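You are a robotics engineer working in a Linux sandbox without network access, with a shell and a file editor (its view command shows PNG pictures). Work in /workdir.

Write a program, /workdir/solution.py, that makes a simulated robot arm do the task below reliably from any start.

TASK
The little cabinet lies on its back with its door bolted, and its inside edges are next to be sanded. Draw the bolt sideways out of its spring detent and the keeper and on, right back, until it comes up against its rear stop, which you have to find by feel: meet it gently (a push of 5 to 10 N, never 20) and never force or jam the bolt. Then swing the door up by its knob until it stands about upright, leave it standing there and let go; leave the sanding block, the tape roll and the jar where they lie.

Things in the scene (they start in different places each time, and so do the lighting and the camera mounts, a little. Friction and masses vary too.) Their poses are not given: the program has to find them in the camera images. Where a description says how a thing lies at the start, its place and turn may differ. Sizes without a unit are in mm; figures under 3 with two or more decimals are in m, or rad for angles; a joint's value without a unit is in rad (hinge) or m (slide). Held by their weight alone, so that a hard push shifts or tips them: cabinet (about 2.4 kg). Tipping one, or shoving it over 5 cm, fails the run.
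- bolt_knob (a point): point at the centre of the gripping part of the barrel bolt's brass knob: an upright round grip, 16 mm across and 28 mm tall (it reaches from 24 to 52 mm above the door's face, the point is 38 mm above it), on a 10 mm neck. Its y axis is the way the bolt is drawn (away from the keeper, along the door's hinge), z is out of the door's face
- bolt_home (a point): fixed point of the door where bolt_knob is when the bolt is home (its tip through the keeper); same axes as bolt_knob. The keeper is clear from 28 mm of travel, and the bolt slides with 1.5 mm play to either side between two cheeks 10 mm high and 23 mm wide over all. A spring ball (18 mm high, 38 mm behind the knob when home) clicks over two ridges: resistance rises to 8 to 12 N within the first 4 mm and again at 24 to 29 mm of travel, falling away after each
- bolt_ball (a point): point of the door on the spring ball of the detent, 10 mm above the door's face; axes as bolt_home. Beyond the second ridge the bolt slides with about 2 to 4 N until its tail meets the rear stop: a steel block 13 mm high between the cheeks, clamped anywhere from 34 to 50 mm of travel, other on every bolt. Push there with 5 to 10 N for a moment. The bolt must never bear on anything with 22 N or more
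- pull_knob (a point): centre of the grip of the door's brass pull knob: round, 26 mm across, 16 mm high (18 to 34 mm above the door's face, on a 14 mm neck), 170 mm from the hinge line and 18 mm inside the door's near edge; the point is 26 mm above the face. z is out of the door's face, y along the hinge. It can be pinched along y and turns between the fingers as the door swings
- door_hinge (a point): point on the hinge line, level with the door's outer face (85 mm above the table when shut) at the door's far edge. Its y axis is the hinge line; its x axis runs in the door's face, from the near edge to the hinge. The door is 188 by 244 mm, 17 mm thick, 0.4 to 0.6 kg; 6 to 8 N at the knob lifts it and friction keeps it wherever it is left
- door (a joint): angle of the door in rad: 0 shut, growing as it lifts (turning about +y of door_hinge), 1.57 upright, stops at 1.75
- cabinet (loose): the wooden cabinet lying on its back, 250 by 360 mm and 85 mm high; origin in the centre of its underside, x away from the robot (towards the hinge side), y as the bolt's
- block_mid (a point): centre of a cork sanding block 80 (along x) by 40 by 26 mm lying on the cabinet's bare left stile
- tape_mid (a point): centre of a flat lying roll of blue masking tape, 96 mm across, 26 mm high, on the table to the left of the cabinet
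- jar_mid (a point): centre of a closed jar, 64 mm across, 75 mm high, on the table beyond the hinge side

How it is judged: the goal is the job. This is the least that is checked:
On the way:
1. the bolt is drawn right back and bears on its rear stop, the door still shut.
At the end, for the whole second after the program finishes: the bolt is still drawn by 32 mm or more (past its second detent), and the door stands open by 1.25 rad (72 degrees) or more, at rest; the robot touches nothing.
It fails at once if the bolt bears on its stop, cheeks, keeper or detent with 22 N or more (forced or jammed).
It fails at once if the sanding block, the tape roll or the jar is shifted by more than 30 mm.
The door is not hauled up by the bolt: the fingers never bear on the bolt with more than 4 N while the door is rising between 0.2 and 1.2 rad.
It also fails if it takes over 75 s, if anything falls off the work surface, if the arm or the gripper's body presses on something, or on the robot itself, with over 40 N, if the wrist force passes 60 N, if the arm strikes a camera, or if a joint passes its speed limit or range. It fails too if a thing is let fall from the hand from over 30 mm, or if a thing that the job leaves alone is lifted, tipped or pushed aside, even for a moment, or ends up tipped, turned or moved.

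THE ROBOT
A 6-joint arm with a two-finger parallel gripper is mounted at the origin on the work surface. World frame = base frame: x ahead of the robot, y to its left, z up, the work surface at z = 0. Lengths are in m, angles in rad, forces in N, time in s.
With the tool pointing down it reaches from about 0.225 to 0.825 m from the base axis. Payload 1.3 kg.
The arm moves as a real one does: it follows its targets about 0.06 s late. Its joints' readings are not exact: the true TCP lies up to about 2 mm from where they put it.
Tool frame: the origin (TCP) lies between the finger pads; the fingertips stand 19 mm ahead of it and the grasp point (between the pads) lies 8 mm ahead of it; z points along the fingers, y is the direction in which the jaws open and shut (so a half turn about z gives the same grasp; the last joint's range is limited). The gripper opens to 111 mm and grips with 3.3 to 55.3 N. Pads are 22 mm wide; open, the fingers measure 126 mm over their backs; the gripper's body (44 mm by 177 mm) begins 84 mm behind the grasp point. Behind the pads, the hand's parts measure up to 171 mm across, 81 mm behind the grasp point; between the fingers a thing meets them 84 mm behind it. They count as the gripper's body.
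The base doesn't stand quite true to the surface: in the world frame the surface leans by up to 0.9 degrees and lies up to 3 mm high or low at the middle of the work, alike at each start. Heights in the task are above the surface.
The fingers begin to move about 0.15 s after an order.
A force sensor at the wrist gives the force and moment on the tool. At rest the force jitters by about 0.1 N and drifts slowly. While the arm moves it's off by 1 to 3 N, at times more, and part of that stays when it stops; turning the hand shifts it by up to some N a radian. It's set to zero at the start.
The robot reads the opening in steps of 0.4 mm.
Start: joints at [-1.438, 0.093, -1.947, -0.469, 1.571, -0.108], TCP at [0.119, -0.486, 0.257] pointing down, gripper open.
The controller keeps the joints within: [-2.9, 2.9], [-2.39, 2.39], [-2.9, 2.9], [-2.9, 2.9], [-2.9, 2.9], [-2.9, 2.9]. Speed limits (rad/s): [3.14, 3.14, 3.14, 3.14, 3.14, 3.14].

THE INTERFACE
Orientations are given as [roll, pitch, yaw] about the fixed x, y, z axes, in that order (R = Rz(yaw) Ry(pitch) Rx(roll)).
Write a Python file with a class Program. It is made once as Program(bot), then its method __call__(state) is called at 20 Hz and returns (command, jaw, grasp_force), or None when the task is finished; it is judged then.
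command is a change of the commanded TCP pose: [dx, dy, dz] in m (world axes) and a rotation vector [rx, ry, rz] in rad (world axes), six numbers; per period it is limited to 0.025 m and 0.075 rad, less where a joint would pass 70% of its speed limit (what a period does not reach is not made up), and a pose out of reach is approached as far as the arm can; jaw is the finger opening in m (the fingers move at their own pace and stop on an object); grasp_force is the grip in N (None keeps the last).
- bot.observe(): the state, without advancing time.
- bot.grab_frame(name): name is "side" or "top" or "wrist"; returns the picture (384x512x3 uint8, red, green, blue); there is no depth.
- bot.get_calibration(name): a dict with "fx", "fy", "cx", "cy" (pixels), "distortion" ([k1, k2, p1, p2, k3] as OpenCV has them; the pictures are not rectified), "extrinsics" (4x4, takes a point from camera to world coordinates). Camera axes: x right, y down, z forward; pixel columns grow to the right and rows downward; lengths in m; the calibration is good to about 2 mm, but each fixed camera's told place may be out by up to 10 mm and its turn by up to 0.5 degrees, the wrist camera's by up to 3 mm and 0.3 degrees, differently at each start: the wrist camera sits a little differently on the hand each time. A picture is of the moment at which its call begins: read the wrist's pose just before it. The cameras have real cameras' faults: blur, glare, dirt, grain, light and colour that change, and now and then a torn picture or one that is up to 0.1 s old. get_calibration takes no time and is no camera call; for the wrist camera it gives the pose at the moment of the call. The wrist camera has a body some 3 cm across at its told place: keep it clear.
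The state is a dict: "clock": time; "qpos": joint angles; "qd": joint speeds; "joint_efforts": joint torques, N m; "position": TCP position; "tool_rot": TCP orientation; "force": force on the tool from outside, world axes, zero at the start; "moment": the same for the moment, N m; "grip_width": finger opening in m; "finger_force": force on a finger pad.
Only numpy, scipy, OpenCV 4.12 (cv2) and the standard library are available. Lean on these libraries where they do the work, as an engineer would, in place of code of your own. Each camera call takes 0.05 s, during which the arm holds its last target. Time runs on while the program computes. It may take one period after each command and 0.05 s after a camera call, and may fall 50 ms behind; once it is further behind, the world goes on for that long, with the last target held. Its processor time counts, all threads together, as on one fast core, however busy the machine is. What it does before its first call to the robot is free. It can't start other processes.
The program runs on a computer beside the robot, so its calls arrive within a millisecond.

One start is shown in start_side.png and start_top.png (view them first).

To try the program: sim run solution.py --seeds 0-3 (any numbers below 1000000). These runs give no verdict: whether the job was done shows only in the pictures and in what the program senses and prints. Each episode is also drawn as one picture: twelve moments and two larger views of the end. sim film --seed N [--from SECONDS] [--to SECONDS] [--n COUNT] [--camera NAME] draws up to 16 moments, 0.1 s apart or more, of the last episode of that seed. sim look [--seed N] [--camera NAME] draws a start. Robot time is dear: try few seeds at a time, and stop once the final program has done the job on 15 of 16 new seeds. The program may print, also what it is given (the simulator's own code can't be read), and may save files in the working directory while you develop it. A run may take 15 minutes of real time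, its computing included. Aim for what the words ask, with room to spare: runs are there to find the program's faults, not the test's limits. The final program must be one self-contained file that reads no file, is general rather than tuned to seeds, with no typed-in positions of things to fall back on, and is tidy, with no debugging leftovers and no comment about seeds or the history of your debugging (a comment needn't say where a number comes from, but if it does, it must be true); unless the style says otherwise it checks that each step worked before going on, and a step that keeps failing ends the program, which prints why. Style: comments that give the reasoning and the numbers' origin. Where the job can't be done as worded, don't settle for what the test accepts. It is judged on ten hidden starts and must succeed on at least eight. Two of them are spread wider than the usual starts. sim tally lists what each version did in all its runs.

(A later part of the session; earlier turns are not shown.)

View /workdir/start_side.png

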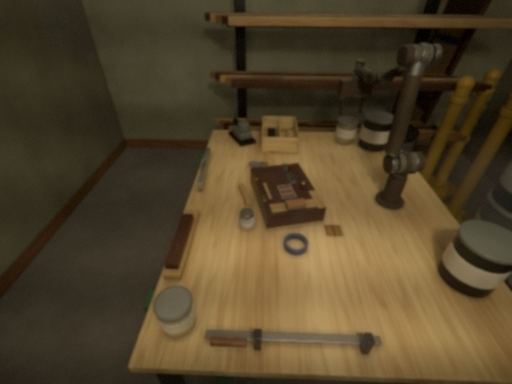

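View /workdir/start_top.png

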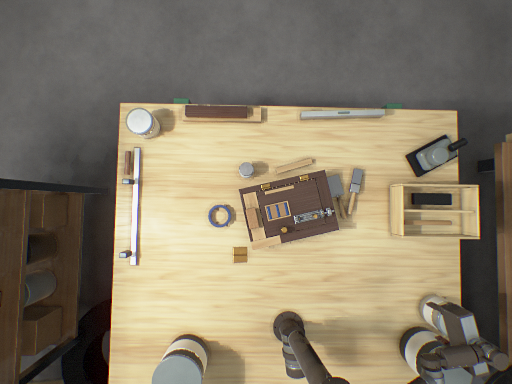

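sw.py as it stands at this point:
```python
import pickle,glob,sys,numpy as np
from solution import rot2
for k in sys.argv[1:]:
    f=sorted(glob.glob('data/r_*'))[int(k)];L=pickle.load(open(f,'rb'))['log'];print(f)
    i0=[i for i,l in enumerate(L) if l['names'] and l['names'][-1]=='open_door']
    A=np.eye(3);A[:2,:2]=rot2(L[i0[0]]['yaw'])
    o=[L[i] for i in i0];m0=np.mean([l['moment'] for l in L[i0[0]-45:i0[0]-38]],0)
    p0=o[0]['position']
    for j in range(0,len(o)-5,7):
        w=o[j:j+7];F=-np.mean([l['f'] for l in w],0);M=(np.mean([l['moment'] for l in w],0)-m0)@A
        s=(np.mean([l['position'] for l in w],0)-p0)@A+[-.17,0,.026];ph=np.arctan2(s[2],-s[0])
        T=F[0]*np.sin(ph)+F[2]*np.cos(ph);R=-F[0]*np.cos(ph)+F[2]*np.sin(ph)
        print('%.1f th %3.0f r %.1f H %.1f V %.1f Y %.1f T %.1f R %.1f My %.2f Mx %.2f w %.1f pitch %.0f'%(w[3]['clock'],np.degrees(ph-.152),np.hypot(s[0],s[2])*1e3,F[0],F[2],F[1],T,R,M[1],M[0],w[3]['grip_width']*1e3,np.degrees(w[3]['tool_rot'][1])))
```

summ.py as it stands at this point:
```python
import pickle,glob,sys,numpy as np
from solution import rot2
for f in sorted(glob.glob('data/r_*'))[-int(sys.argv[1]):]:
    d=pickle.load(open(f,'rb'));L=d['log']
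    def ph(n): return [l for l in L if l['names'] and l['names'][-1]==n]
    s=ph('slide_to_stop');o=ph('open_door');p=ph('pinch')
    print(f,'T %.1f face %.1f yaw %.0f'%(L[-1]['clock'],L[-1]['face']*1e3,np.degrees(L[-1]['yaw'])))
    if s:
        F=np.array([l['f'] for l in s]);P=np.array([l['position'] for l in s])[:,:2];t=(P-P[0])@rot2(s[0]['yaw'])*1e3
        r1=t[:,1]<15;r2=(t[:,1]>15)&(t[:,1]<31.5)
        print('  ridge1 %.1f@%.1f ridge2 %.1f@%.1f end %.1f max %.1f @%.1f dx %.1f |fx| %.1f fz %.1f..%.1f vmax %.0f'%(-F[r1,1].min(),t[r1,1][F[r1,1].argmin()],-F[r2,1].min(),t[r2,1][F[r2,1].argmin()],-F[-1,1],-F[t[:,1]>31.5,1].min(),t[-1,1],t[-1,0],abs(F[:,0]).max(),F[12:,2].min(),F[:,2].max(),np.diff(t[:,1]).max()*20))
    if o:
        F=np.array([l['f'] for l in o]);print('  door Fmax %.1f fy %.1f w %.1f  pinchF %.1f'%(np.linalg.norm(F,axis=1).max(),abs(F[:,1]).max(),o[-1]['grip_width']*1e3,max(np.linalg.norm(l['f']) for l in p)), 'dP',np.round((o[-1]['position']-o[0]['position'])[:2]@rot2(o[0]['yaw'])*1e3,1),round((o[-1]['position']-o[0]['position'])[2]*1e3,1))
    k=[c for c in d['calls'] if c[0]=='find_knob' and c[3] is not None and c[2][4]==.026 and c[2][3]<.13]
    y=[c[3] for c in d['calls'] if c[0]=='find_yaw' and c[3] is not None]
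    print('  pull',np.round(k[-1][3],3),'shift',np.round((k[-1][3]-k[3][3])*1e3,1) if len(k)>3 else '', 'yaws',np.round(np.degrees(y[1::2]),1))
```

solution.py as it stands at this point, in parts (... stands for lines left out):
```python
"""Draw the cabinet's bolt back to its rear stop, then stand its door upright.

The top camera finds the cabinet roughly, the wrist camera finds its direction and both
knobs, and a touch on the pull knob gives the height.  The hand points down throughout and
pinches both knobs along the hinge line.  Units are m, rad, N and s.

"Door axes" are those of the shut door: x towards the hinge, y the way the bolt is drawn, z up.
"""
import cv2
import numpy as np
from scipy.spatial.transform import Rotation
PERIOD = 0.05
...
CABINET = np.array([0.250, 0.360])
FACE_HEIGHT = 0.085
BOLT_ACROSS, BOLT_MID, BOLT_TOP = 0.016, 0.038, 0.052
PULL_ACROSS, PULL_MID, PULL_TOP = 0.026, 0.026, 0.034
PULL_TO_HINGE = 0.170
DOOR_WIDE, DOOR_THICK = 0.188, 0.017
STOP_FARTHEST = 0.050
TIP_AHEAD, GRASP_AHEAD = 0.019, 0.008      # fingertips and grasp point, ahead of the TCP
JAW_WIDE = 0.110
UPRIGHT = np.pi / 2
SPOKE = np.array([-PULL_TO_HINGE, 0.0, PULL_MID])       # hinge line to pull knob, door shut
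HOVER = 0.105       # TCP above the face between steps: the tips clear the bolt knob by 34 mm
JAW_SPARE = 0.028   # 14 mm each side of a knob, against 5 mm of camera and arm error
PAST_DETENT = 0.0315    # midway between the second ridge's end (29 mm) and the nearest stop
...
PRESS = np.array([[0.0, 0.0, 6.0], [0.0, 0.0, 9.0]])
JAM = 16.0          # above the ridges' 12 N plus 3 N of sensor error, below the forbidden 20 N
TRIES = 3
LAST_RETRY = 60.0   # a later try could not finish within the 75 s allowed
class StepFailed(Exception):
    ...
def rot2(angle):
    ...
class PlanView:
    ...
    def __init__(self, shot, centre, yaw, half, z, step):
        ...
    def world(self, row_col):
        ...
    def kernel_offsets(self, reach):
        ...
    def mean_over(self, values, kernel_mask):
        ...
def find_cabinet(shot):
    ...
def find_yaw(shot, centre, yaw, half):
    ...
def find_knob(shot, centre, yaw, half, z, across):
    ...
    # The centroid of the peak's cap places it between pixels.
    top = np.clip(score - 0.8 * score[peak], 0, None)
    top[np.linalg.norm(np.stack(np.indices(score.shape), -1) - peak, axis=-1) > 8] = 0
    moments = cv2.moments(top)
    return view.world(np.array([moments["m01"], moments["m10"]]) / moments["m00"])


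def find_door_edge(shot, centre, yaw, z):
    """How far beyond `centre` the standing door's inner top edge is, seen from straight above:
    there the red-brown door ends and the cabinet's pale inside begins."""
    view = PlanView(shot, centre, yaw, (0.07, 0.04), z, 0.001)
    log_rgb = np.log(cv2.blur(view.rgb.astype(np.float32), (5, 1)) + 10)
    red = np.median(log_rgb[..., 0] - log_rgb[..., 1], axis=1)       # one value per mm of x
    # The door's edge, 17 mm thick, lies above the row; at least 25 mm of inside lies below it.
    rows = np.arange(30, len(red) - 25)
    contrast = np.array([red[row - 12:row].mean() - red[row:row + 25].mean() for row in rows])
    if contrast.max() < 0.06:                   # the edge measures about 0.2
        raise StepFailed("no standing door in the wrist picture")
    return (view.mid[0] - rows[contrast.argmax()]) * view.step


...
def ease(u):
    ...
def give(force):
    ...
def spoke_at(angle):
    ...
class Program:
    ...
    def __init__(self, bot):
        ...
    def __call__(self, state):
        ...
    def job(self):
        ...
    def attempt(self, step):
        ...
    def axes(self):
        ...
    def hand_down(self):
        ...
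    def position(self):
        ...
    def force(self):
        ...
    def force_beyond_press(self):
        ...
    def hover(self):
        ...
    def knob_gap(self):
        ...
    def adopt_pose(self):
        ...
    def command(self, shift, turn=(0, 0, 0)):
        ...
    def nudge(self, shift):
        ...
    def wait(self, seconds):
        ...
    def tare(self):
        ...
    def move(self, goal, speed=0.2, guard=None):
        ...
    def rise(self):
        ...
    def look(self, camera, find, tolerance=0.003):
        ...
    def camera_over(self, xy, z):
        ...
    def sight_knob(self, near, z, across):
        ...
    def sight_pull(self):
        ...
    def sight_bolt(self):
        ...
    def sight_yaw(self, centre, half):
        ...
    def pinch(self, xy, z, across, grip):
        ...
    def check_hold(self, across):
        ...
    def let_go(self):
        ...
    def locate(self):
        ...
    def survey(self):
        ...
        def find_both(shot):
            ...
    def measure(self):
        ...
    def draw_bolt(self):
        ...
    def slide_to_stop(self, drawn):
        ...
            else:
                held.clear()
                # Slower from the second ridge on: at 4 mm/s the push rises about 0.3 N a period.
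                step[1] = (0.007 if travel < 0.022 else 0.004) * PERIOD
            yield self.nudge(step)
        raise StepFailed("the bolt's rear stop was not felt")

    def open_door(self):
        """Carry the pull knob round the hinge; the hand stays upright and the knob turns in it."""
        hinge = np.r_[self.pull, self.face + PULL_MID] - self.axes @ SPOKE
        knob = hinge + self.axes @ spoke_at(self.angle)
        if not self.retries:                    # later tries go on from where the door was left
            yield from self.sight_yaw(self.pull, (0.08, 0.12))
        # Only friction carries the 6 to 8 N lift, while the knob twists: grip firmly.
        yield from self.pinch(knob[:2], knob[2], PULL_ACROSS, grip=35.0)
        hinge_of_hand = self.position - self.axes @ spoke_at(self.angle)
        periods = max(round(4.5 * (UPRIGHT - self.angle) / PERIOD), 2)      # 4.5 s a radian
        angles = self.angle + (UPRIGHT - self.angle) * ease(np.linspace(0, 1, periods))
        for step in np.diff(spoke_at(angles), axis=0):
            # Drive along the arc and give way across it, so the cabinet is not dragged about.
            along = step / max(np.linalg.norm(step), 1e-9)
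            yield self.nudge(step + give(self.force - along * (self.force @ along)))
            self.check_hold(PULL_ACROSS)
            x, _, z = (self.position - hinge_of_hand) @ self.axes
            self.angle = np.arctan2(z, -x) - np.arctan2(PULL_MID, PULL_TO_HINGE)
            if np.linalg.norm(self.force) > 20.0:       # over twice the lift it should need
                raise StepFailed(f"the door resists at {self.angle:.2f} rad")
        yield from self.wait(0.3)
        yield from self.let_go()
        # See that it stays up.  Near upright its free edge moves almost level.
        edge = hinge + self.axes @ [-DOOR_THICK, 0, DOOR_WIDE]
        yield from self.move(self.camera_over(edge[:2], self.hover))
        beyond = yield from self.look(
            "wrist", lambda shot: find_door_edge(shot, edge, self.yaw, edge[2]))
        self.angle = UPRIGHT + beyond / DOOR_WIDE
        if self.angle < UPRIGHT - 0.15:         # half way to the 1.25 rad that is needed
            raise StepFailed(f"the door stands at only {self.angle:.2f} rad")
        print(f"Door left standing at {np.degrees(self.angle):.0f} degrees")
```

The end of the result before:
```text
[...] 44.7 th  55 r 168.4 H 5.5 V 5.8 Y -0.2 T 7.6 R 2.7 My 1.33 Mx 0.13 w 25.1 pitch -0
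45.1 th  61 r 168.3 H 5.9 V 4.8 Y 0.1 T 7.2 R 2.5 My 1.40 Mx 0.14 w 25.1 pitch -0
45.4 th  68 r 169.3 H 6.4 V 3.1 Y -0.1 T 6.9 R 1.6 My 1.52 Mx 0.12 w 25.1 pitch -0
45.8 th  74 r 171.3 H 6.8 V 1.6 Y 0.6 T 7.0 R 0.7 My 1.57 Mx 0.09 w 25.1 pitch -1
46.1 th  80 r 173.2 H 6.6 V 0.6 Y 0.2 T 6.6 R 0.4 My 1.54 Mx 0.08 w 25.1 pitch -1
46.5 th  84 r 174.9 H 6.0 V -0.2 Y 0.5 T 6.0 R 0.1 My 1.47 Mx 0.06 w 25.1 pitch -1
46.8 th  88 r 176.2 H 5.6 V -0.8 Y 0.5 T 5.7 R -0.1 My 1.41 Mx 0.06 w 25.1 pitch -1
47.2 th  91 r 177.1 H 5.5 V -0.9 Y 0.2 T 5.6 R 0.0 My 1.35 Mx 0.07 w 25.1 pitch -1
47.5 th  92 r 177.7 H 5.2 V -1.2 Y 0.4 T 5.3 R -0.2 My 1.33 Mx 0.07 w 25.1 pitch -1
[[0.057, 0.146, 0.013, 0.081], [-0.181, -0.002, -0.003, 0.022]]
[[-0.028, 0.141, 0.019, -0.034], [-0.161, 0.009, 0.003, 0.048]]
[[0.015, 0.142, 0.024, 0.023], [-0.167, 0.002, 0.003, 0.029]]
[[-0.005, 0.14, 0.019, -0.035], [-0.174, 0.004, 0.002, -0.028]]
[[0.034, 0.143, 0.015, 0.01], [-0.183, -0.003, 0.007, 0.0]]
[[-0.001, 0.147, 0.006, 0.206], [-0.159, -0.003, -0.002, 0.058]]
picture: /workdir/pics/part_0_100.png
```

```bash
cd /workdir; python3 - <<'E'
import pickle,glob,numpy as np
np.set_printoptions(precision=4,suppress=True)
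L=sum([pickle.load(open(f,'rb'))['log'] for f in sorted(glob.glob('data/r_*'))[-8:]],[])
q=np.array([l['qpos'] for l in L]);p=np.array([l['position'] for l in L])
r=p[:,0]*np.cos(q[:,0])+p[:,1]*np.sin(q[:,0]);z=p[:,2]
a=[q[:,1],q[:,1]-q[:,2],q[:,1]-q[:,2]+q[:,3]]
w=r+1j*z;X=np.c_[np.ones(len(q)),np.exp(-1j*np.array(a).T)]
c=np.linalg.lstsq(X,w,rcond=None)[0];print(c,abs(X@c-w).max(), q.min(0),q.max(0))
from scipy.optimize import least_squares
def ik(r,z,pit):
    f=lambda x:(lambda e:[e.real,e.imag])(c@np.r_[1,np.exp(-1j*np.array([x[0],x[0]-x[1],np.pi/2+pit]))]-(r+1j*z))
    s=least_squares(f,[0,-2]);return np.r_[s.x,np.pi/2+pit-s.x[0]+s.x[1]],round(s.cost**.5,4)
for t in [(.225,.1,0),(.825,.1,0),(.46,.21,-.87),(.42,.21,-.87),(.39,.21,-.87),(.38,.15,-.4),(.72,.25,0),(.77,.25,0),(.79,.25,0),(.70,.35,0),(.77,.33,0),(.77,.25,-.2)]: print(t,ik(*t))
E
```

View /workdir/pics/part_0_100.png

```text
[-0.0004+0.206j  -0.    +0.4106j  0.    +0.3373j  0.2048+0.1587j] 0.0001397597842203246 [-1.4481 -0.3118 -2.3592 -0.9459  1.5318 -1.8656] [ 0.1993  0.6004 -1.0248 -0.0252  1.5982  0.4416]
(0.225, 0.1, 0) (array([-0.194 , -2.8881, -1.1233]), np.float64(0.0))
(0.825, 0.1, 0) (array([ 1.0207, -0.9007, -0.3506]), np.float64(0.0))
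(0.46, 0.21, -0.87) (array([ 0.5411, -2.6298, -2.4701]), np.float64(0.0))
(0.42, 0.21, -0.87) (array([ 0.5635, -2.75  , -2.6127]), np.float64(0.0))
(0.39, 0.21, -0.87) (array([ 0.616 , -2.8441, -2.7593]), np.float64(0.0))
(0.38, 0.15, -0.4) (array([ 0.2132, -2.7263, -1.7688]), np.float64(0.0))
(0.72, 0.25, 0) (array([ 0.6122, -1.2201, -0.2615]), np.float64(0.0))
(0.77, 0.25, 0) (array([ 0.7459, -0.982 , -0.1571]), np.float64(0.0))
(0.79, 0.25, 0) (array([ 0.8063, -0.8696, -0.1051]), np.float64(0.0))
(0.7, 0.35, 0) (array([ 0.5215, -1.0706, -0.0214]), np.float64(0.0))
(0.77, 0.33, 0) (array([ 0.7351, -0.7638,  0.0719]), np.float64(0.0))
(0.77, 0.25, -0.2) (array([ 0.6699, -1.2289, -0.528 ]), np.float64(0.0))
```

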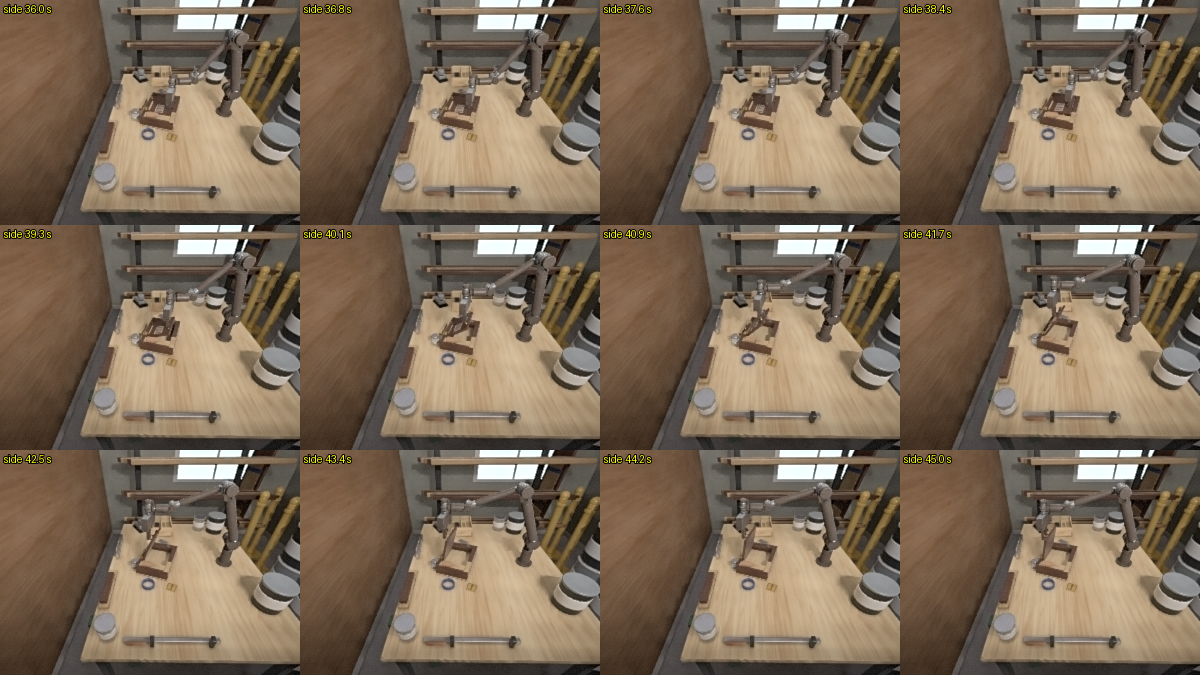

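```bash
cd /workdir; python3 - <<'E'
s=open('solution.py').read()
def rep(a,b,n=1):
    global s
    assert s.count(a)==n,a
    s=s.replace(a,b)
a=s.index('    def open_door(self)')
s=s[:a]+'''    def open_door(self):
        """Stand the door upright by its pull knob, let go, and see that it stays there."""
        hinge = np.r_[self.pull, self.face + PULL_MID] - self.axes @ SPOKE
        knob = hinge + self.axes @ spoke_at(self.angle)
        if not self.retries:                    # later tries go on from where the door was left
            yield from self.sight_yaw(self.pull, (0.08, 0.12))
        # Only friction carries the 6 to 8 N lift, while the knob twists: grip firmly.
        yield from self.pinch(knob[:2], knob[2], PULL_ACROSS, grip=35.0)
        yield from self.swing()
        yield from self.let_go()
        # Near upright the door's free edge moves almost level, so its place gives the angle,
        # once any slip of the cabinet is taken off.  The door lies in the middle of the cabinet,
        # whose front rail is dark, and clear of the fingers, 115 mm to the right of the knob.
        top = hinge + self.axes @ [-DOOR_THICK, 0, DOOR_WIDE]
        front = hinge + self.axes @ [-(CABINET[0] + DOOR_WIDE) / 2, -0.115, 0]
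        yield from self.move(self.camera_over(top[:2], self.hover))
        beyond, slip = yield from self.look("wrist", lambda shot: (
            find_edge(shot, top, self.yaw), find_edge(shot, front, self.yaw)))
        self.angle = UPRIGHT + (beyond - slip) / DOOR_WIDE
        if self.angle < UPRIGHT - 0.15:         # half way to the 1.25 rad that is needed
            raise StepFailed(f"the door stands at only {self.angle:.2f} rad")
        print(f"Door left standing at {np.degrees(self.angle):.0f} degrees, "
              f"the cabinet {slip * 1000:.0f} mm from where it was")

    def swing(self):
        """Carry the held knob round the hinge, driving along the arc and giving way across it."""
        hinge = self.position - self.axes @ (spoke_at(self.angle) + [0, 0, GRASP_AHEAD])
        periods = round(5.5 * abs(UPRIGHT - self.angle) / PERIOD) + 2       # 5.5 s a radian
        angles = self.angle + (UPRIGHT - self.angle) * ease(np.linspace(0, 1, periods))
        tilts = np.radians(np.interp(np.degrees(angles), *HAND_TILT))
        # With the door already ajar, first turn the hand to the tilt for that angle.
        lead_in = np.linspace(0, tilts[0], int(abs(tilts[0]) / 0.02) + 1)
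        angles, tilts = np.r_[np.full(len(lead_in), angles[0]), angles], np.r_[lead_in, tilts]
        tcp_offsets = Rotation.from_euler("y", tilts).apply([0, 0, GRASP_AHEAD])
        path = spoke_at(angles) + tcp_offsets
        for step, turn, offset in zip(np.diff(path, axis=0), np.diff(tilts), tcp_offsets):
            self.check_hold(PULL_ACROSS)
            x, _, z = (self.position - hinge) @ self.axes - offset
            self.angle = np.arctan2(z, -x) - np.arctan2(PULL_MID, PULL_TO_HINGE)
            if np.linalg.norm(self.force) > 25.0:       # twice what lift and steering add up to
                raise StepFailed(f"the door resists at {self.angle:.2f} rad")
            outward = np.array([x, 0, z]) / np.hypot(x, z)
            excess = self.force @ outward + np.interp(np.degrees(self.angle), *OUTWARD_PULL)
            step = step + give(outward * excess + self.force * [0, 1, 0])
            yield self.command(self.axes @ step, self.axes[:, 1] * turn)
        yield from self.wait(0.3)
'''
a=s.index('def find_door_edge');b=s.index('    log_rgb = np.log(cv2.blur')
s=s[:a]+'''def find_edge(shot, point, yaw):
    """How far beyond `point` (x, y, z) an edge along the hinge lies that has red-brown wood
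    behind it and pale wood in front: the standing door's, or the cabinet's front rail's."""
    view = PlanView(shot, point, yaw, (0.07, 0.04), point[2], 0.001)
'''+s[b:]
rep("    # The door's edge, 17 mm thick, lies above the row; at least 25 mm of inside lies below it.\n","    # Compare 12 mm behind each row (less than the door's thickness) with 25 mm in front of it.\n")
rep('''0.06:                   # the edge measures about 0.2
        raise StepFailed("no standing door in the wrist picture")''','''0.05:                   # these edges measure from 0.1 to 0.3
        raise StepFailed("the door's or the cabinet's edge is not where it should be")''')
rep('''TRIES = 3
''','''
# Swinging the door takes about 7 N, and the cabinet was seen to slide at 0.3 of its load,
# which is also about 7 N.  Two schedules over the door's angle (degrees) keep it in place.
# 1. Force along the spoke (N), which does not turn the door.  Pulling outwards while the door
#    is low turns the lift vertical; pushing inwards near upright adds to the cabinet's load.
OUTWARD_PULL = ([0, 15, 38, 50, 68, 80], [2, 5, 7, 4, 0, -7])
# 2. Around 60 degrees, where that does not help, the knob's twist in the pads does: it measures
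#    0.3 N m, worth 1.8 N at the knob.  The hand first tilts back (degrees), then turns forward
#    a little faster than the door, so that the twist drives the door instead of braking it.
HAND_TILT = ([0, 38, 42, 78], [0, -36, -28, 11])

TRIES = 3
''')
rep('''The hand points down throughout and
pinches both knobs along the hinge line.  Units''','''The hand comes from above and
pinches both knobs along the hinge line.  Units''')
open('solution.py','w').write(s)
t=open('dbg_tail.py').read().replace("find_door_edge","find_edge");open('dbg_tail.py','w').write(t)
E
sed -i "s/=='open_door'/=='swing'/; s/%.1f pitch %.0f'%(/%.1f pitch %.0f mu %.2f'%(/; s/np.degrees(w\[3\]\['tool_rot'\]\[1\])))/np.degrees(w[3]['tool_rot'][1]),np.hypot(F[0],F[1])\/(23.5-F[2])))/" sw.py; sed -i "s/ph('open_door')/ph('swing')/" summ.py
cat solution.py dbg_tail.py > dbg.py; sim run dbg.py --seeds 100-100; python3 sw.py -1; sim tally | tail -1
```

```text
seed 100: ran (49.86 s, 0.26 s of it while the program computed)
  peaks (forces smoothed over 0.04 s; joint_speed as a share of its limit): {'wrist_N': 13.74, 'joint_speed': 0.39}
  printed:
    Bolt drawn 38.1 mm, pushed on its stop with 7.8 N
    Door left standing at 89 degrees, the cabinet -3 mm from where it was
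    data/r_179922429414.pkl
seed 100 drawn, picture: /workdir/pics/film_32_100.png
1 run
data/r_179922429414.pkl
37.2 th  -0 r 172.0 H -0.1 V -2.8 Y -2.0 T -2.8 R -0.3 My 0.01 Mx 0.52 w 25.1 pitch 0 mu 0.08
37.6 th  -0 r 172.0 H 0.9 V 0.5 Y -3.2 T 0.6 R -0.8 My 0.23 Mx 0.77 w 25.1 pitch -0 mu 0.14
37.9 th   1 r 173.1 H -1.3 V 9.1 Y -1.4 T 8.7 R 2.8 My -0.01 Mx 0.65 w 25.1 pitch -1 mu 0.13
38.3 th   3 r 173.5 H 1.7 V 9.3 Y 0.6 T 9.4 R 0.3 My 0.66 Mx -0.01 w 25.1 pitch -3 mu 0.13
38.6 th   7 r 173.9 H 2.2 V 9.0 Y 1.3 T 9.3 R 0.2 My 0.90 Mx -0.26 w 25.1 pitch -6 mu 0.18
39.0 th  10 r 174.4 H -1.2 V 10.1 Y 2.0 T 9.2 R 4.4 My 0.52 Mx -0.26 w 25.1 pitch -10 mu 0.17
39.3 th  14 r 175.0 H -2.8 V 11.2 Y 2.5 T 9.3 R 6.8 My 0.29 Mx -0.44 w 25.1 pitch -13 mu 0.30
39.7 th  17 r 175.5 H -2.4 V 11.1 Y 2.8 T 8.9 R 7.0 My 0.57 Mx -0.49 w 25.1 pitch -17 mu 0.30
40.0 th  22 r 176.3 H -2.5 V 12.4 Y 2.1 T 9.3 R 8.5 My 0.85 Mx -0.36 w 25.1 pitch -22 mu 0.29
40.4 th  27 r 177.0 H 2.1 V 9.2 Y 2.8 T 8.7 R 3.6 My 1.74 Mx -0.57 w 25.1 pitch -26 mu 0.24
40.7 th  31 r 177.0 H 1.2 V 9.8 Y 1.7 T 8.3 R 5.3 My 1.83 Mx -0.43 w 25.1 pitch -31 mu 0.16
41.1 th  36 r 176.6 H 3.0 V 7.7 Y 2.1 T 7.6 R 3.3 My 1.80 Mx -0.35 w 25.1 pitch -35 mu 0.23
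41.4 th  40 r 175.3 H 1.7 V 6.1 Y 1.0 T 5.3 R 3.5 My 1.01 Mx -0.19 w 25.1 pitch -26 mu 0.11
41.8 th  46 r 175.0 H 2.4 V 5.2 Y 1.0 T 5.0 R 2.8 My 0.86 Mx -0.20 w 25.1 pitch -20 mu 0.14
42.1 th  51 r 174.9 H 0.1 V 10.0 Y -0.7 T 5.1 R 8.6 My 0.38 Mx 0.00 w 25.1 pitch -14 mu 0.05
42.5 th  57 r 174.7 H 2.4 V 6.2 Y 0.6 T 4.7 R 4.7 My 0.61 Mx -0.18 w 25.1 pitch -9 mu 0.14
42.8 th  63 r 174.7 H 3.4 V 4.1 Y 1.1 T 4.6 R 2.8 My 0.64 Mx -0.20 w 25.1 pitch -4 mu 0.19
43.2 th  68 r 174.7 H 4.1 V 2.8 Y 1.0 T 4.6 R 1.8 My 0.60 Mx -0.17 w 25.1 pitch 1 mu 0.20
43.5 th  73 r 174.8 H 3.7 V 1.5 Y 1.1 T 3.9 R 0.9 My 0.60 Mx -0.16 w 25.1 pitch 5 mu 0.18
43.9 th  78 r 175.0 H 4.3 V -2.1 Y 1.3 T 4.2 R -2.4 My 0.73 Mx -0.18 w 25.1 pitch 9 mu 0.18
44.2 th  81 r 175.2 H 5.3 V -7.5 Y 0.2 T 5.4 R -7.5 My 1.32 Mx -0.27 w 25.1 pitch 10 mu 0.17
44.6 th  84 r 175.5 H 5.6 V -7.9 Y 0.1 T 6.1 R -7.5 My 1.50 Mx -0.23 w 25.1 pitch 10 mu 0.18
44.9 th  87 r 175.7 H 5.2 V -7.8 Y -0.1 T 5.9 R -7.3 My 1.40 Mx -0.12 w 25.1 pitch 10 mu 0.17
45.3 th  89 r 175.8 H 4.9 V -7.5 Y 0.1 T 5.9 R -6.8 My 1.33 Mx -0.07 w 25.1 pitch 10 mu 0.16
45.6 th  90 r 175.9 H 4.3 V -7.3 Y -0.0 T 5.3 R -6.6 My 1.29 Mx -0.05 w 25.1 pitch 10 mu 0.14
The program as it stands hasn't run.
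```

```bash
cd /workdir; sim tally | tail -2 | head -1; python3 - <<'E'
import pickle,glob,numpy as np
from solution import *
for f in sorted(glob.glob('data/r_*'))[-7:]:
    d=pickle.load(open(f,'rb'));C=d['calls']
    k=[c for c in C if c[0]=='find_knob' and c[2][4]==.026 and c[2][3]<.13][-1];yaw=d['log'][-1]['yaw'];face=d['log'][-1]['face']
    fr=np.r_[k[3]+rot2(yaw)@[.17-.219,-.115],face]
    print(f,'before',find_edge(k[1],fr,yaw),'after',find_edge(C[-1][1],fr,yaw))
E
sed -i 's/^OUTWARD_PULL = .*/OUTWARD_PULL = ([0, 20, 38, 50, 68, 80], [1, 3, 5, 3, 0, -7])/' solution.py
```

```text
version 10, dbg.py: 1 runs, on seeds 100; peak wrist force 14 N, highest fall 0 mm, largest shift of a thing to be left alone 1 mm
data/r_179922390488.pkl before -0.005 after 0.024
data/r_179922390891.pkl before -0.005 after -0.003
data/r_179922391088.pkl before 0.032 after 0.012
data/r_179922391115.pkl before -0.004 after -0.002
data/r_179922394747.pkl before -0.004 after -0.003
data/r_179922395608.pkl before -0.004 after -0.003
data/r_179922429414.pkl before -0.005 after -0.003
```

```bash
cd /workdir; python3 - <<'E'
s=open('solution.py').read()
def rep(a,b,n=1):
    global s
    assert s.count(a)==n,a
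    s=s.replace(a,b)
rep('''  The door lies in the middle of the cabinet,
        # whose front rail is dark, and clear of the fingers, 115 mm to the right of the knob.
''','''  Measured in the pictures: the front rail ends
        # 222 mm from the hinge; 115 mm right of the knob it is dark and clear of the fingers.
''')
rep("[-(CABINET[0] + DOOR_WIDE) / 2, -0.115, 0]","[-0.222, -0.115, 0]")
rep('''        if self.angle < UPRIGHT - 0.15:         # half way to the 1.25 rad that is needed
''','''        self.pull = self.pull + self.axes[:2, 0] * slip
        if self.angle < 1.32:                   # the 1.25 rad needed, and 13 mm of error
''')
rep('''f"the cabinet {slip * 1000:.0f} mm from where it was")''','''f"cabinet shifted by about {abs(slip) * 1000:.0f} mm")''')
open('solution.py','w').write(s)
E
cat solution.py dbg_tail.py > dbg.py; sim run dbg.py --seeds 111,102 | grep -v 'data/'; python3 sw.py -1 -2 | cut -d' ' -f2- ; sim tally | tail -2
```

```text
seed 111: ran (52.96 s, 0.21 s of it while the program computed)
  peaks (forces smoothed over 0.04 s; joint_speed as a share of its limit): {'wrist_N': 12.94, 'joint_speed': 0.43}
  printed:
    Bolt drawn 45.9 mm, pushed on its stop with 7.7 N
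    Door left standing at 90 degrees, cabinet shifted by about 1 mm
seed 102: ran (53.58 s, 0.23 s of it while the program computed)
  peaks (forces smoothed over 0.04 s; joint_speed as a share of its limit): {'wrist_N': 13.04, 'joint_speed': 0.4}
  printed:
    Bolt drawn 49.4 mm, pushed on its stop with 7.8 N
    Door left standing at 89 degrees, cabinet shifted by about 2 mm
seed 102 drawn, picture: /workdir/pics/film_34_102.png
seed 111 drawn, picture: /workdir/pics/film_34_111.png
2 run
data/r_179922437649.pkl
th  -0 r 172.0 H -0.6 V 0.3 Y 0.1 T 0.2 R 0.6 My -0.07 Mx 0.08 w 25.1 pitch -0 mu 0.02
th  -0 r 172.1 H -2.6 V 2.5 Y -0.2 T 2.0 R 2.9 My -0.45 Mx 0.18 w 25.1 pitch -0 mu 0.12
th   1 r 173.1 H -2.8 V 8.5 Y -0.1 T 8.0 R 4.2 My -0.33 Mx 0.24 w 25.1 pitch -1 mu 0.19
th   3 r 173.4 H 2.7 V 8.4 Y -1.7 T 8.7 R -0.9 My 0.99 Mx 0.44 w 25.1 pitch -3 mu 0.21
th   6 r 173.5 H 3.9 V 7.7 Y -2.1 T 8.4 R -1.8 My 1.31 Mx 0.50 w 25.1 pitch -6 mu 0.28
th  10 r 173.9 H 2.9 V 8.2 Y -2.1 T 8.7 R -0.1 My 1.28 Mx 0.50 w 25.1 pitch -9 mu 0.23
th  14 r 174.3 H 1.4 V 8.4 Y -1.7 T 8.3 R 1.8 My 1.19 Mx 0.43 w 25.1 pitch -13 mu 0.15
th  18 r 174.8 H 1.0 V 8.4 Y -1.1 T 8.0 R 2.8 My 1.18 Mx 0.31 w 25.1 pitch -17 mu 0.10
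th  23 r 175.7 H -2.1 V 10.8 Y -0.4 T 8.1 R 7.4 My 0.91 Mx 0.19 w 25.1 pitch -22 mu 0.17
th  28 r 176.4 H 1.0 V 9.3 Y -0.4 T 8.1 R 4.7 My 1.59 Mx 0.21 w 25.1 pitch -27 mu 0.08
th  32 r 176.6 H 1.8 V 8.8 Y -0.4 T 7.8 R 4.5 My 1.86 Mx 0.21 w 25.1 pitch -31 mu 0.12
th  37 r 176.2 H 3.1 V 6.9 Y -1.5 T 7.1 R 2.7 My 1.81 Mx 0.23 w 25.1 pitch -36 mu 0.21
th  42 r 174.5 H 2.5 V 4.8 Y -1.9 T 4.9 R 2.1 My 1.05 Mx 0.24 w 25.1 pitch -27 mu 0.17
th  47 r 174.2 H 2.8 V 3.7 Y -1.9 T 4.4 R 1.5 My 0.85 Mx 0.21 w 25.1 pitch -21 mu 0.17
th  52 r 174.1 H -0.1 V 9.6 Y -1.0 T 4.6 R 8.5 My 0.38 Mx 0.13 w 25.1 pitch -15 mu 0.07
th  59 r 173.9 H 2.4 V 5.5 Y -0.8 T 4.4 R 4.1 My 0.64 Mx 0.17 w 25.1 pitch -10 mu 0.14
th  64 r 173.9 H 3.1 V 3.9 Y -1.5 T 4.1 R 2.8 My 0.64 Mx 0.16 w 25.1 pitch -4 mu 0.17
th  70 r 174.0 H 3.4 V 2.3 Y -1.1 T 3.8 R 1.5 My 0.56 Mx 0.13 w 25.1 pitch 1 mu 0.17
th  75 r 174.2 H 3.6 V 0.7 Y -1.4 T 3.6 R 0.3 My 0.52 Mx 0.11 w 25.1 pitch 5 mu 0.17
th  79 r 174.4 H 3.9 V -2.9 Y -1.0 T 3.8 R -3.1 My 0.68 Mx 0.07 w 25.1 pitch 9 mu 0.15
th  83 r 174.7 H 4.9 V -8.3 Y 0.1 T 5.1 R -8.1 My 1.31 Mx 0.10 w 25.1 pitch 10 mu 0.15
th  86 r 175.0 H 5.3 V -8.3 Y -0.2 T 5.9 R -7.9 My 1.47 Mx 0.11 w 25.1 pitch 10 mu 0.17
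th  88 r 175.2 H 4.7 V -7.8 Y -0.4 T 5.7 R -7.2 My 1.37 Mx 0.10 w 25.1 pitch 10 mu 0.15
th  90 r 175.4 H 4.3 V -8.1 Y -0.3 T 5.5 R -7.3 My 1.31 Mx 0.10 w 25.1 pitch 10 mu 0.14
th  91 r 175.5 H 4.0 V -7.7 Y -0.4 T 5.3 R -6.9 My 1.26 Mx 0.09 w 25.1 pitch 10 mu 0.13
data/r_179922437378.pkl
th  -0 r 172.0 H -0.3 V -0.2 Y -0.0 T -0.3 R 0.3 My -0.04 Mx -0.00 w 25.1 pitch -0 mu 0.01
th  -0 r 172.1 H -1.4 V -0.0 Y -0.2 T -0.2 R 1.4 My -0.26 Mx 0.02 w 25.1 pitch -0 mu 0.06
th   0 r 173.2 H -3.6 V 7.9 Y -0.4 T 7.2 R 4.7 My -0.54 Mx 0.11 w 25.1 pitch -1 mu 0.23
th   3 r 173.8 H 2.8 V 8.5 Y -0.2 T 8.9 R -1.1 My 0.90 Mx 0.00 w 25.1 pitch -3 mu 0.19
th   6 r 173.4 H 3.8 V 8.0 Y 0.8 T 8.7 R -1.6 My 1.27 Mx -0.08 w 25.1 pitch -6 mu 0.25
th  10 r 173.9 H 2.7 V 8.8 Y 0.6 T 9.2 R 0.3 My 1.09 Mx -0.06 w 25.1 pitch -9 mu 0.19
th  13 r 174.5 H 1.1 V 9.1 Y 0.1 T 8.9 R 2.4 My 0.94 Mx -0.01 w 25.1 pitch -13 mu 0.08
th  17 r 175.1 H 1.3 V 8.8 Y -0.3 T 8.5 R 2.7 My 1.25 Mx 0.01 w 25.1 pitch -17 mu 0.09
th  23 r 176.1 H -0.8 V 10.9 Y -0.6 T 8.9 R 6.4 My 1.00 Mx 0.08 w 25.1 pitch -22 mu 0.08
th  28 r 177.1 H 1.8 V 9.4 Y 0.0 T 8.6 R 4.1 My 1.63 Mx 0.03 w 25.1 pitch -27 mu 0.13
th  32 r 177.5 H 2.5 V 8.9 Y -0.2 T 8.4 R 4.0 My 1.91 Mx 0.03 w 25.1 pitch -31 mu 0.17
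th  37 r 177.1 H 4.5 V 6.2 Y -0.0 T 7.5 R 1.3 My 1.85 Mx 0.00 w 25.1 pitch -36 mu 0.26
th  41 r 175.0 H 2.7 V 5.1 Y 0.5 T 5.4 R 2.2 My 1.01 Mx -0.05 w 25.1 pitch -27 mu 0.15
th  47 r 174.6 H 2.6 V 4.8 Y -0.1 T 4.9 R 2.5 My 0.80 Mx -0.04 w 25.1 pitch -21 mu 0.14
th  52 r 174.3 H -0.4 V 10.5 Y -0.1 T 4.8 R 9.4 My 0.30 Mx 0.02 w 25.1 pitch -15 mu 0.03
th  58 r 174.0 H 2.6 V 6.3 Y -0.4 T 4.8 R 4.8 My 0.58 Mx -0.03 w 25.1 pitch -10 mu 0.15
th  64 r 173.8 H 3.1 V 4.1 Y 0.0 T 4.2 R 3.0 My 0.58 Mx -0.04 w 25.1 pitch -4 mu 0.16
th  69 r 173.8 H 3.5 V 2.8 Y 0.1 T 4.0 R 2.1 My 0.51 Mx -0.04 w 25.1 pitch 1 mu 0.17
th  74 r 173.8 H 3.8 V 1.4 Y -0.1 T 3.9 R 0.9 My 0.49 Mx -0.03 w 25.1 pitch 5 mu 0.17
th  79 r 173.9 H 3.8 V -1.9 Y -0.2 T 3.7 R -2.1 My 0.64 Mx -0.04 w 25.1 pitch 9 mu 0.15
th  83 r 174.2 H 4.8 V -8.5 Y 0.2 T 5.0 R -8.4 My 1.31 Mx -0.08 w 25.1 pitch 10 mu 0.15
th  86 r 174.5 H 4.9 V -8.4 Y -0.2 T 5.5 R -8.0 My 1.49 Mx -0.08 w 25.1 pitch 10 mu 0.15
th  88 r 174.8 H 4.5 V -8.2 Y 0.1 T 5.4 R -7.6 My 1.39 Mx -0.06 w 25.1 pitch 10 mu 0.14
th  90 r 175.0 H 4.4 V -8.0 Y 0.2 T 5.6 R -7.2 My 1.32 Mx -0.05 w 25.1 pitch 10 mu 0.14
th  91 r 175.1 H 4.1 V -7.9 Y 0.1 T 5.4 R -7.1 My 1.27 Mx -0.05 w 25.1 pitch 10 mu 0.13
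version 11, dbg.py: 2 runs, on seeds 102,111; peak wrist force 13 N, highest fall 0 mm, largest shift of a thing to be left alone 2 mm
The program as it stands hasn't run.
```

```bash
cd /workdir; sed -i 's/^OUTWARD_PULL = .*/OUTWARD_PULL = ([0, 6, 22, 36, 50, 68, 80], [1, 3, 3, 6, 3, 0, -7])/' solution.py; sim run solution.py --seeds 200-207 | grep -v 'drawn, pic\|printed'; sim tally | tail -1
```

```text
seed 200: ran (52.53 s, 0.23 s of it while the program computed)
  peaks (forces smoothed over 0.04 s; joint_speed as a share of its limit): {'wrist_N': 14.31, 'joint_speed': 0.37}
    Bolt drawn 47.7 mm, pushed on its stop with 7.6 N
    Door left standing at 89 degrees, cabinet shifted by about 1 mm
seed 201: ran (50.58 s, 0.23 s of it while the program computed)
  peaks (forces smoothed over 0.04 s; joint_speed as a share of its limit): {'wrist_N': 13.63, 'joint_speed': 0.41}
    Bolt drawn 37.4 mm, pushed on its stop with 8.1 N
    Door left standing at 90 degrees, cabinet shifted by about 0 mm
seed 202: ran (49.63 s, 0.23 s of it while the program computed)
  peaks (forces smoothed over 0.04 s; joint_speed as a share of its limit): {'wrist_N': 13.97, 'joint_speed': 0.41}
    Bolt drawn 35.6 mm, pushed on its stop with 7.7 N
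    Door left standing at 90 degrees, cabinet shifted by about 1 mm
seed 203: ran (51.14 s, 0.24 s of it while the program computed)
  peaks (forces smoothed over 0.04 s; joint_speed as a share of its limit): {'wrist_N': 13.64, 'joint_speed': 0.4}
    Bolt drawn 41.5 mm, pushed on its stop with 7.7 N
    Door left standing at 88 degrees, cabinet shifted by about 2 mm
seed 204: ran (50.93 s, 0.23 s of it while the program computed)
  peaks (forces smoothed over 0.04 s; joint_speed as a share of its limit): {'wrist_N': 14.03, 'joint_speed': 0.37}
    Bolt drawn 41.9 mm, pushed on its stop with 7.7 N
    Door left standing at 90 degrees, cabinet shifted by about 1 mm
seed 205: ran (52.07 s, 0.22 s of it while the program computed)
  peaks (forces smoothed over 0.04 s; joint_speed as a share of its limit): {'wrist_N': 13.49, 'joint_speed': 0.41}
    Bolt drawn 48.1 mm, pushed on its stop with 7.7 N
    Door left standing at 90 degrees, cabinet shifted by about 1 mm
seed 206: ran (51.67 s, 0.22 s of it while the program computed)
  peaks (forces smoothed over 0.04 s; joint_speed as a share of its limit): {'wrist_N': 13.42, 'joint_speed': 0.38}
    Bolt drawn 38.8 mm, pushed on its stop with 7.8 N
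    Door left standing at 89 degrees, cabinet shifted by about 2 mm
seed 207: ran (51.78 s, 0.23 s of it while the program computed)
  peaks (forces smoothed over 0.04 s; joint_speed as a share of its limit): {'wrist_N': 14.08, 'joint_speed': 0.43}
    Bolt drawn 46.7 mm, pushed on its stop with 7.9 N
    Door left standing at 90 degrees, cabinet shifted by about 0 mm
8 run
version 12, solution.py as it stands: 8 runs, on seeds 200-207; peak wrist force 14 N, highest fall 0 mm, largest shift of a thing to be left alone 3 mm
```

```bash
cd /workdir; sim run solution.py --seeds 208-215 | grep -v 'drawn, pic\|printed'; sim tally | tail -1; python3 - <<'E'
import glob,cv2,numpy as np
fs=[sorted(glob.glob(f'pics/film_*_{s}.png'))[-1] for s in range(200,216)]
a=[cv2.resize(cv2.imread(f)[675:,:600],(400,300),interpolation=cv2.INTER_AREA) for f in fs]
cv2.imwrite('pics/z.png',np.vstack([np.hstack(a[i:i+4]) for i in range(0,16,4)]))
E
sed -n 1,52p solution.py; grep -n -i 'seed\|debug\|pickle\|open(' solution.py
```

View /workdir/pics/z.png

```text
seed 208: ran (54.33 s, 0.23 s of it while the program computed)
  peaks (forces smoothed over 0.04 s; joint_speed as a share of its limit): {'wrist_N': 14.8, 'joint_speed': 0.38}
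    Bolt drawn 47.3 mm, pushed on its stop with 8.2 N
    Door left standing at 90 degrees, cabinet shifted by about 0 mm
seed 209: ran (50.73 s, 0.23 s of it while the program computed)
  peaks (forces smoothed over 0.04 s; joint_speed as a share of its limit): {'wrist_N': 13.63, 'joint_speed': 0.35}
    Bolt drawn 41.8 mm, pushed on its stop with 7.7 N
    Door left standing at 88 degrees, cabinet shifted by about 1 mm
seed 210: ran (52.88 s, 0.23 s of it while the program computed)
  peaks (forces smoothed over 0.04 s; joint_speed as a share of its limit): {'wrist_N': 14.35, 'joint_speed': 0.36}
    Bolt drawn 46.9 mm, pushed on its stop with 7.9 N
    Door left standing at 88 degrees, cabinet shifted by about 2 mm
seed 211: ran (53.83 s, 0.43 s of it while the program computed)
  peaks (forces smoothed over 0.04 s; joint_speed as a share of its limit): {'wrist_N': 14.64, 'joint_speed': 0.4}
    Bolt drawn 48.2 mm, pushed on its stop with 7.6 N
    Door left standing at 90 degrees, cabinet shifted by about 0 mm
seed 212: ran (50.73 s, 0.23 s of it while the program computed)
  peaks (forces smoothed over 0.04 s; joint_speed as a share of its limit): {'wrist_N': 13.54, 'joint_speed': 0.41}
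    Bolt drawn 41.3 mm, pushed on its stop with 7.7 N
    Door left standing at 90 degrees, cabinet shifted by about 2 mm
seed 213: ran (52.93 s, 0.23 s of it while the program computed)
  peaks (forces smoothed over 0.04 s; joint_speed as a share of its limit): {'wrist_N': 14.41, 'joint_speed': 0.37}
    Bolt drawn 42.1 mm, pushed on its stop with 7.5 N
    Door left standing at 89 degrees, cabinet shifted by about 1 mm
seed 214: ran (50.57 s, 0.22 s of it while the program computed)
  peaks (forces smoothed over 0.04 s; joint_speed as a share of its limit): {'wrist_N': 13.68, 'joint_speed': 0.42}
    Bolt drawn 46.2 mm, pushed on its stop with 7.8 N
    Door left standing at 90 degrees, cabinet shifted by about 1 mm
seed 215: ran (52.26 s, 0.21 s of it while the program computed)
  peaks (forces smoothed over 0.04 s; joint_speed as a share of its limit): {'wrist_N': 13.59, 'joint_speed': 0.36}
    Bolt drawn 46.3 mm, pushed on its stop with 7.6 N
    Door left standing at 88 degrees, cabinet shifted by about 1 mm
8 run
version 12, solution.py as it stands: 16 runs, on seeds 200-215; peak wrist force 15 N, highest fall 0 mm, largest shift of a thing to be left alone 3 mm
"""Draw the cabinet's bolt back to its rear stop, then stand its door upright.

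The top camera finds the cabinet roughly, the wrist camera finds its direction and both
knobs, and a touch on the pull knob gives the height.  The hand comes from above and
pinches both knobs along the hinge line.  Units are m, rad, N and s.

"Door axes" are those of the shut door: x towards the hinge, y the way the bolt is drawn, z up.
"""
import cv2
import numpy as np
from scipy.spatial.transform import Rotation

PERIOD = 0.05

# Sizes from the task's description.  Knob heights are above the door's face.
CABINET = np.array([0.250, 0.360])
FACE_HEIGHT = 0.085
BOLT_ACROSS, BOLT_MID, BOLT_TOP = 0.016, 0.038, 0.052
PULL_ACROSS, PULL_MID, PULL_TOP = 0.026, 0.026, 0.034
PULL_TO_HINGE = 0.170
DOOR_WIDE, DOOR_THICK = 0.188, 0.017
STOP_FARTHEST = 0.050
TIP_AHEAD, GRASP_AHEAD = 0.019, 0.008      # fingertips and grasp point, ahead of the TCP
JAW_WIDE = 0.110
UPRIGHT = np.pi / 2
SPOKE = np.array([-PULL_TO_HINGE, 0.0, PULL_MID])       # hinge line to pull knob, door shut

HOVER = 0.105       # TCP above the face between steps: the tips clear the bolt knob by 34 mm
JAW_SPARE = 0.028   # 14 mm each side of a knob, against 5 mm of camera and arm error
PAST_DETENT = 0.0315    # midway between the second ridge's end (29 mm) and the nearest stop
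# The detent can drag the cabinet over the table.  Pressing down on the bolt adds to the
# cabinet's friction and keeps the door shut; 6 to 9 N is far from the 22 N the bolt may bear.
# It is a band because the arm's joints stick: chasing one value would wind them up.
PRESS = np.array([[0.0, 0.0, 6.0], [0.0, 0.0, 9.0]])
JAM = 16.0          # above the ridges' 12 N plus 3 N of sensor error, below the forbidden 20 N

# Swinging the door takes about 7 N, and the cabinet was seen to slide at 0.3 of its load,
# which is also about 7 N.  Two schedules over the door's angle (degrees) keep it in place.
# 1. Force along the spoke (N), which does not turn the door.  Pulling outwards while the door
#    is low turns the lift vertical; pushing inwards near upright adds to the cabinet's load.
OUTWARD_PULL = ([0, 6, 22, 36, 50, 68, 80], [1, 3, 3, 6, 3, 0, -7])
# 2. Around 60 degrees, where that does not help, the knob's twist in the pads does: it measures
#    0.3 N m, worth 1.8 N at the knob.  The hand first tilts back (degrees), then turns forward
#    a little faster than the door, so that the twist drives the door instead of braking it.
HAND_TILT = ([0, 38, 42, 78], [0, -36, -28, 11])

TRIES = 3
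LAST_RETRY = 60.0   # a later try could not finish within the 75 s allowed


class StepFailed(Exception):
    """A step did not work; the message says why."""
```

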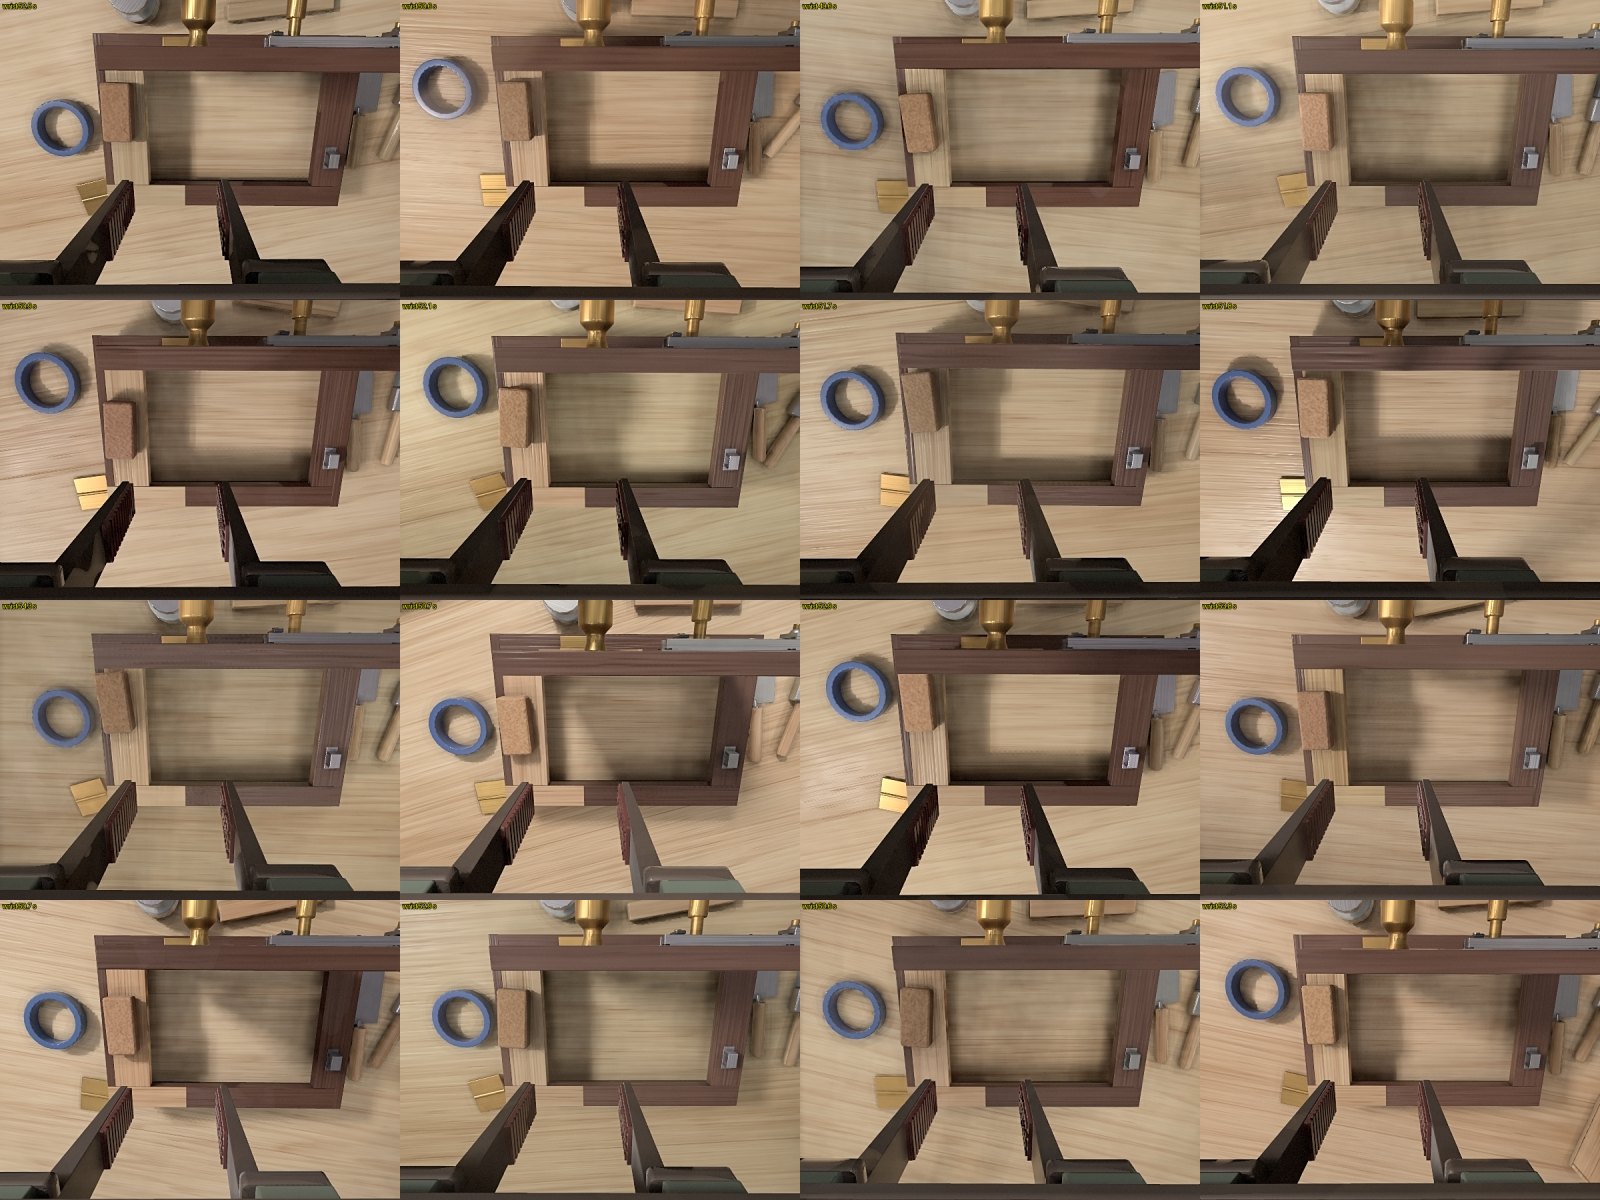

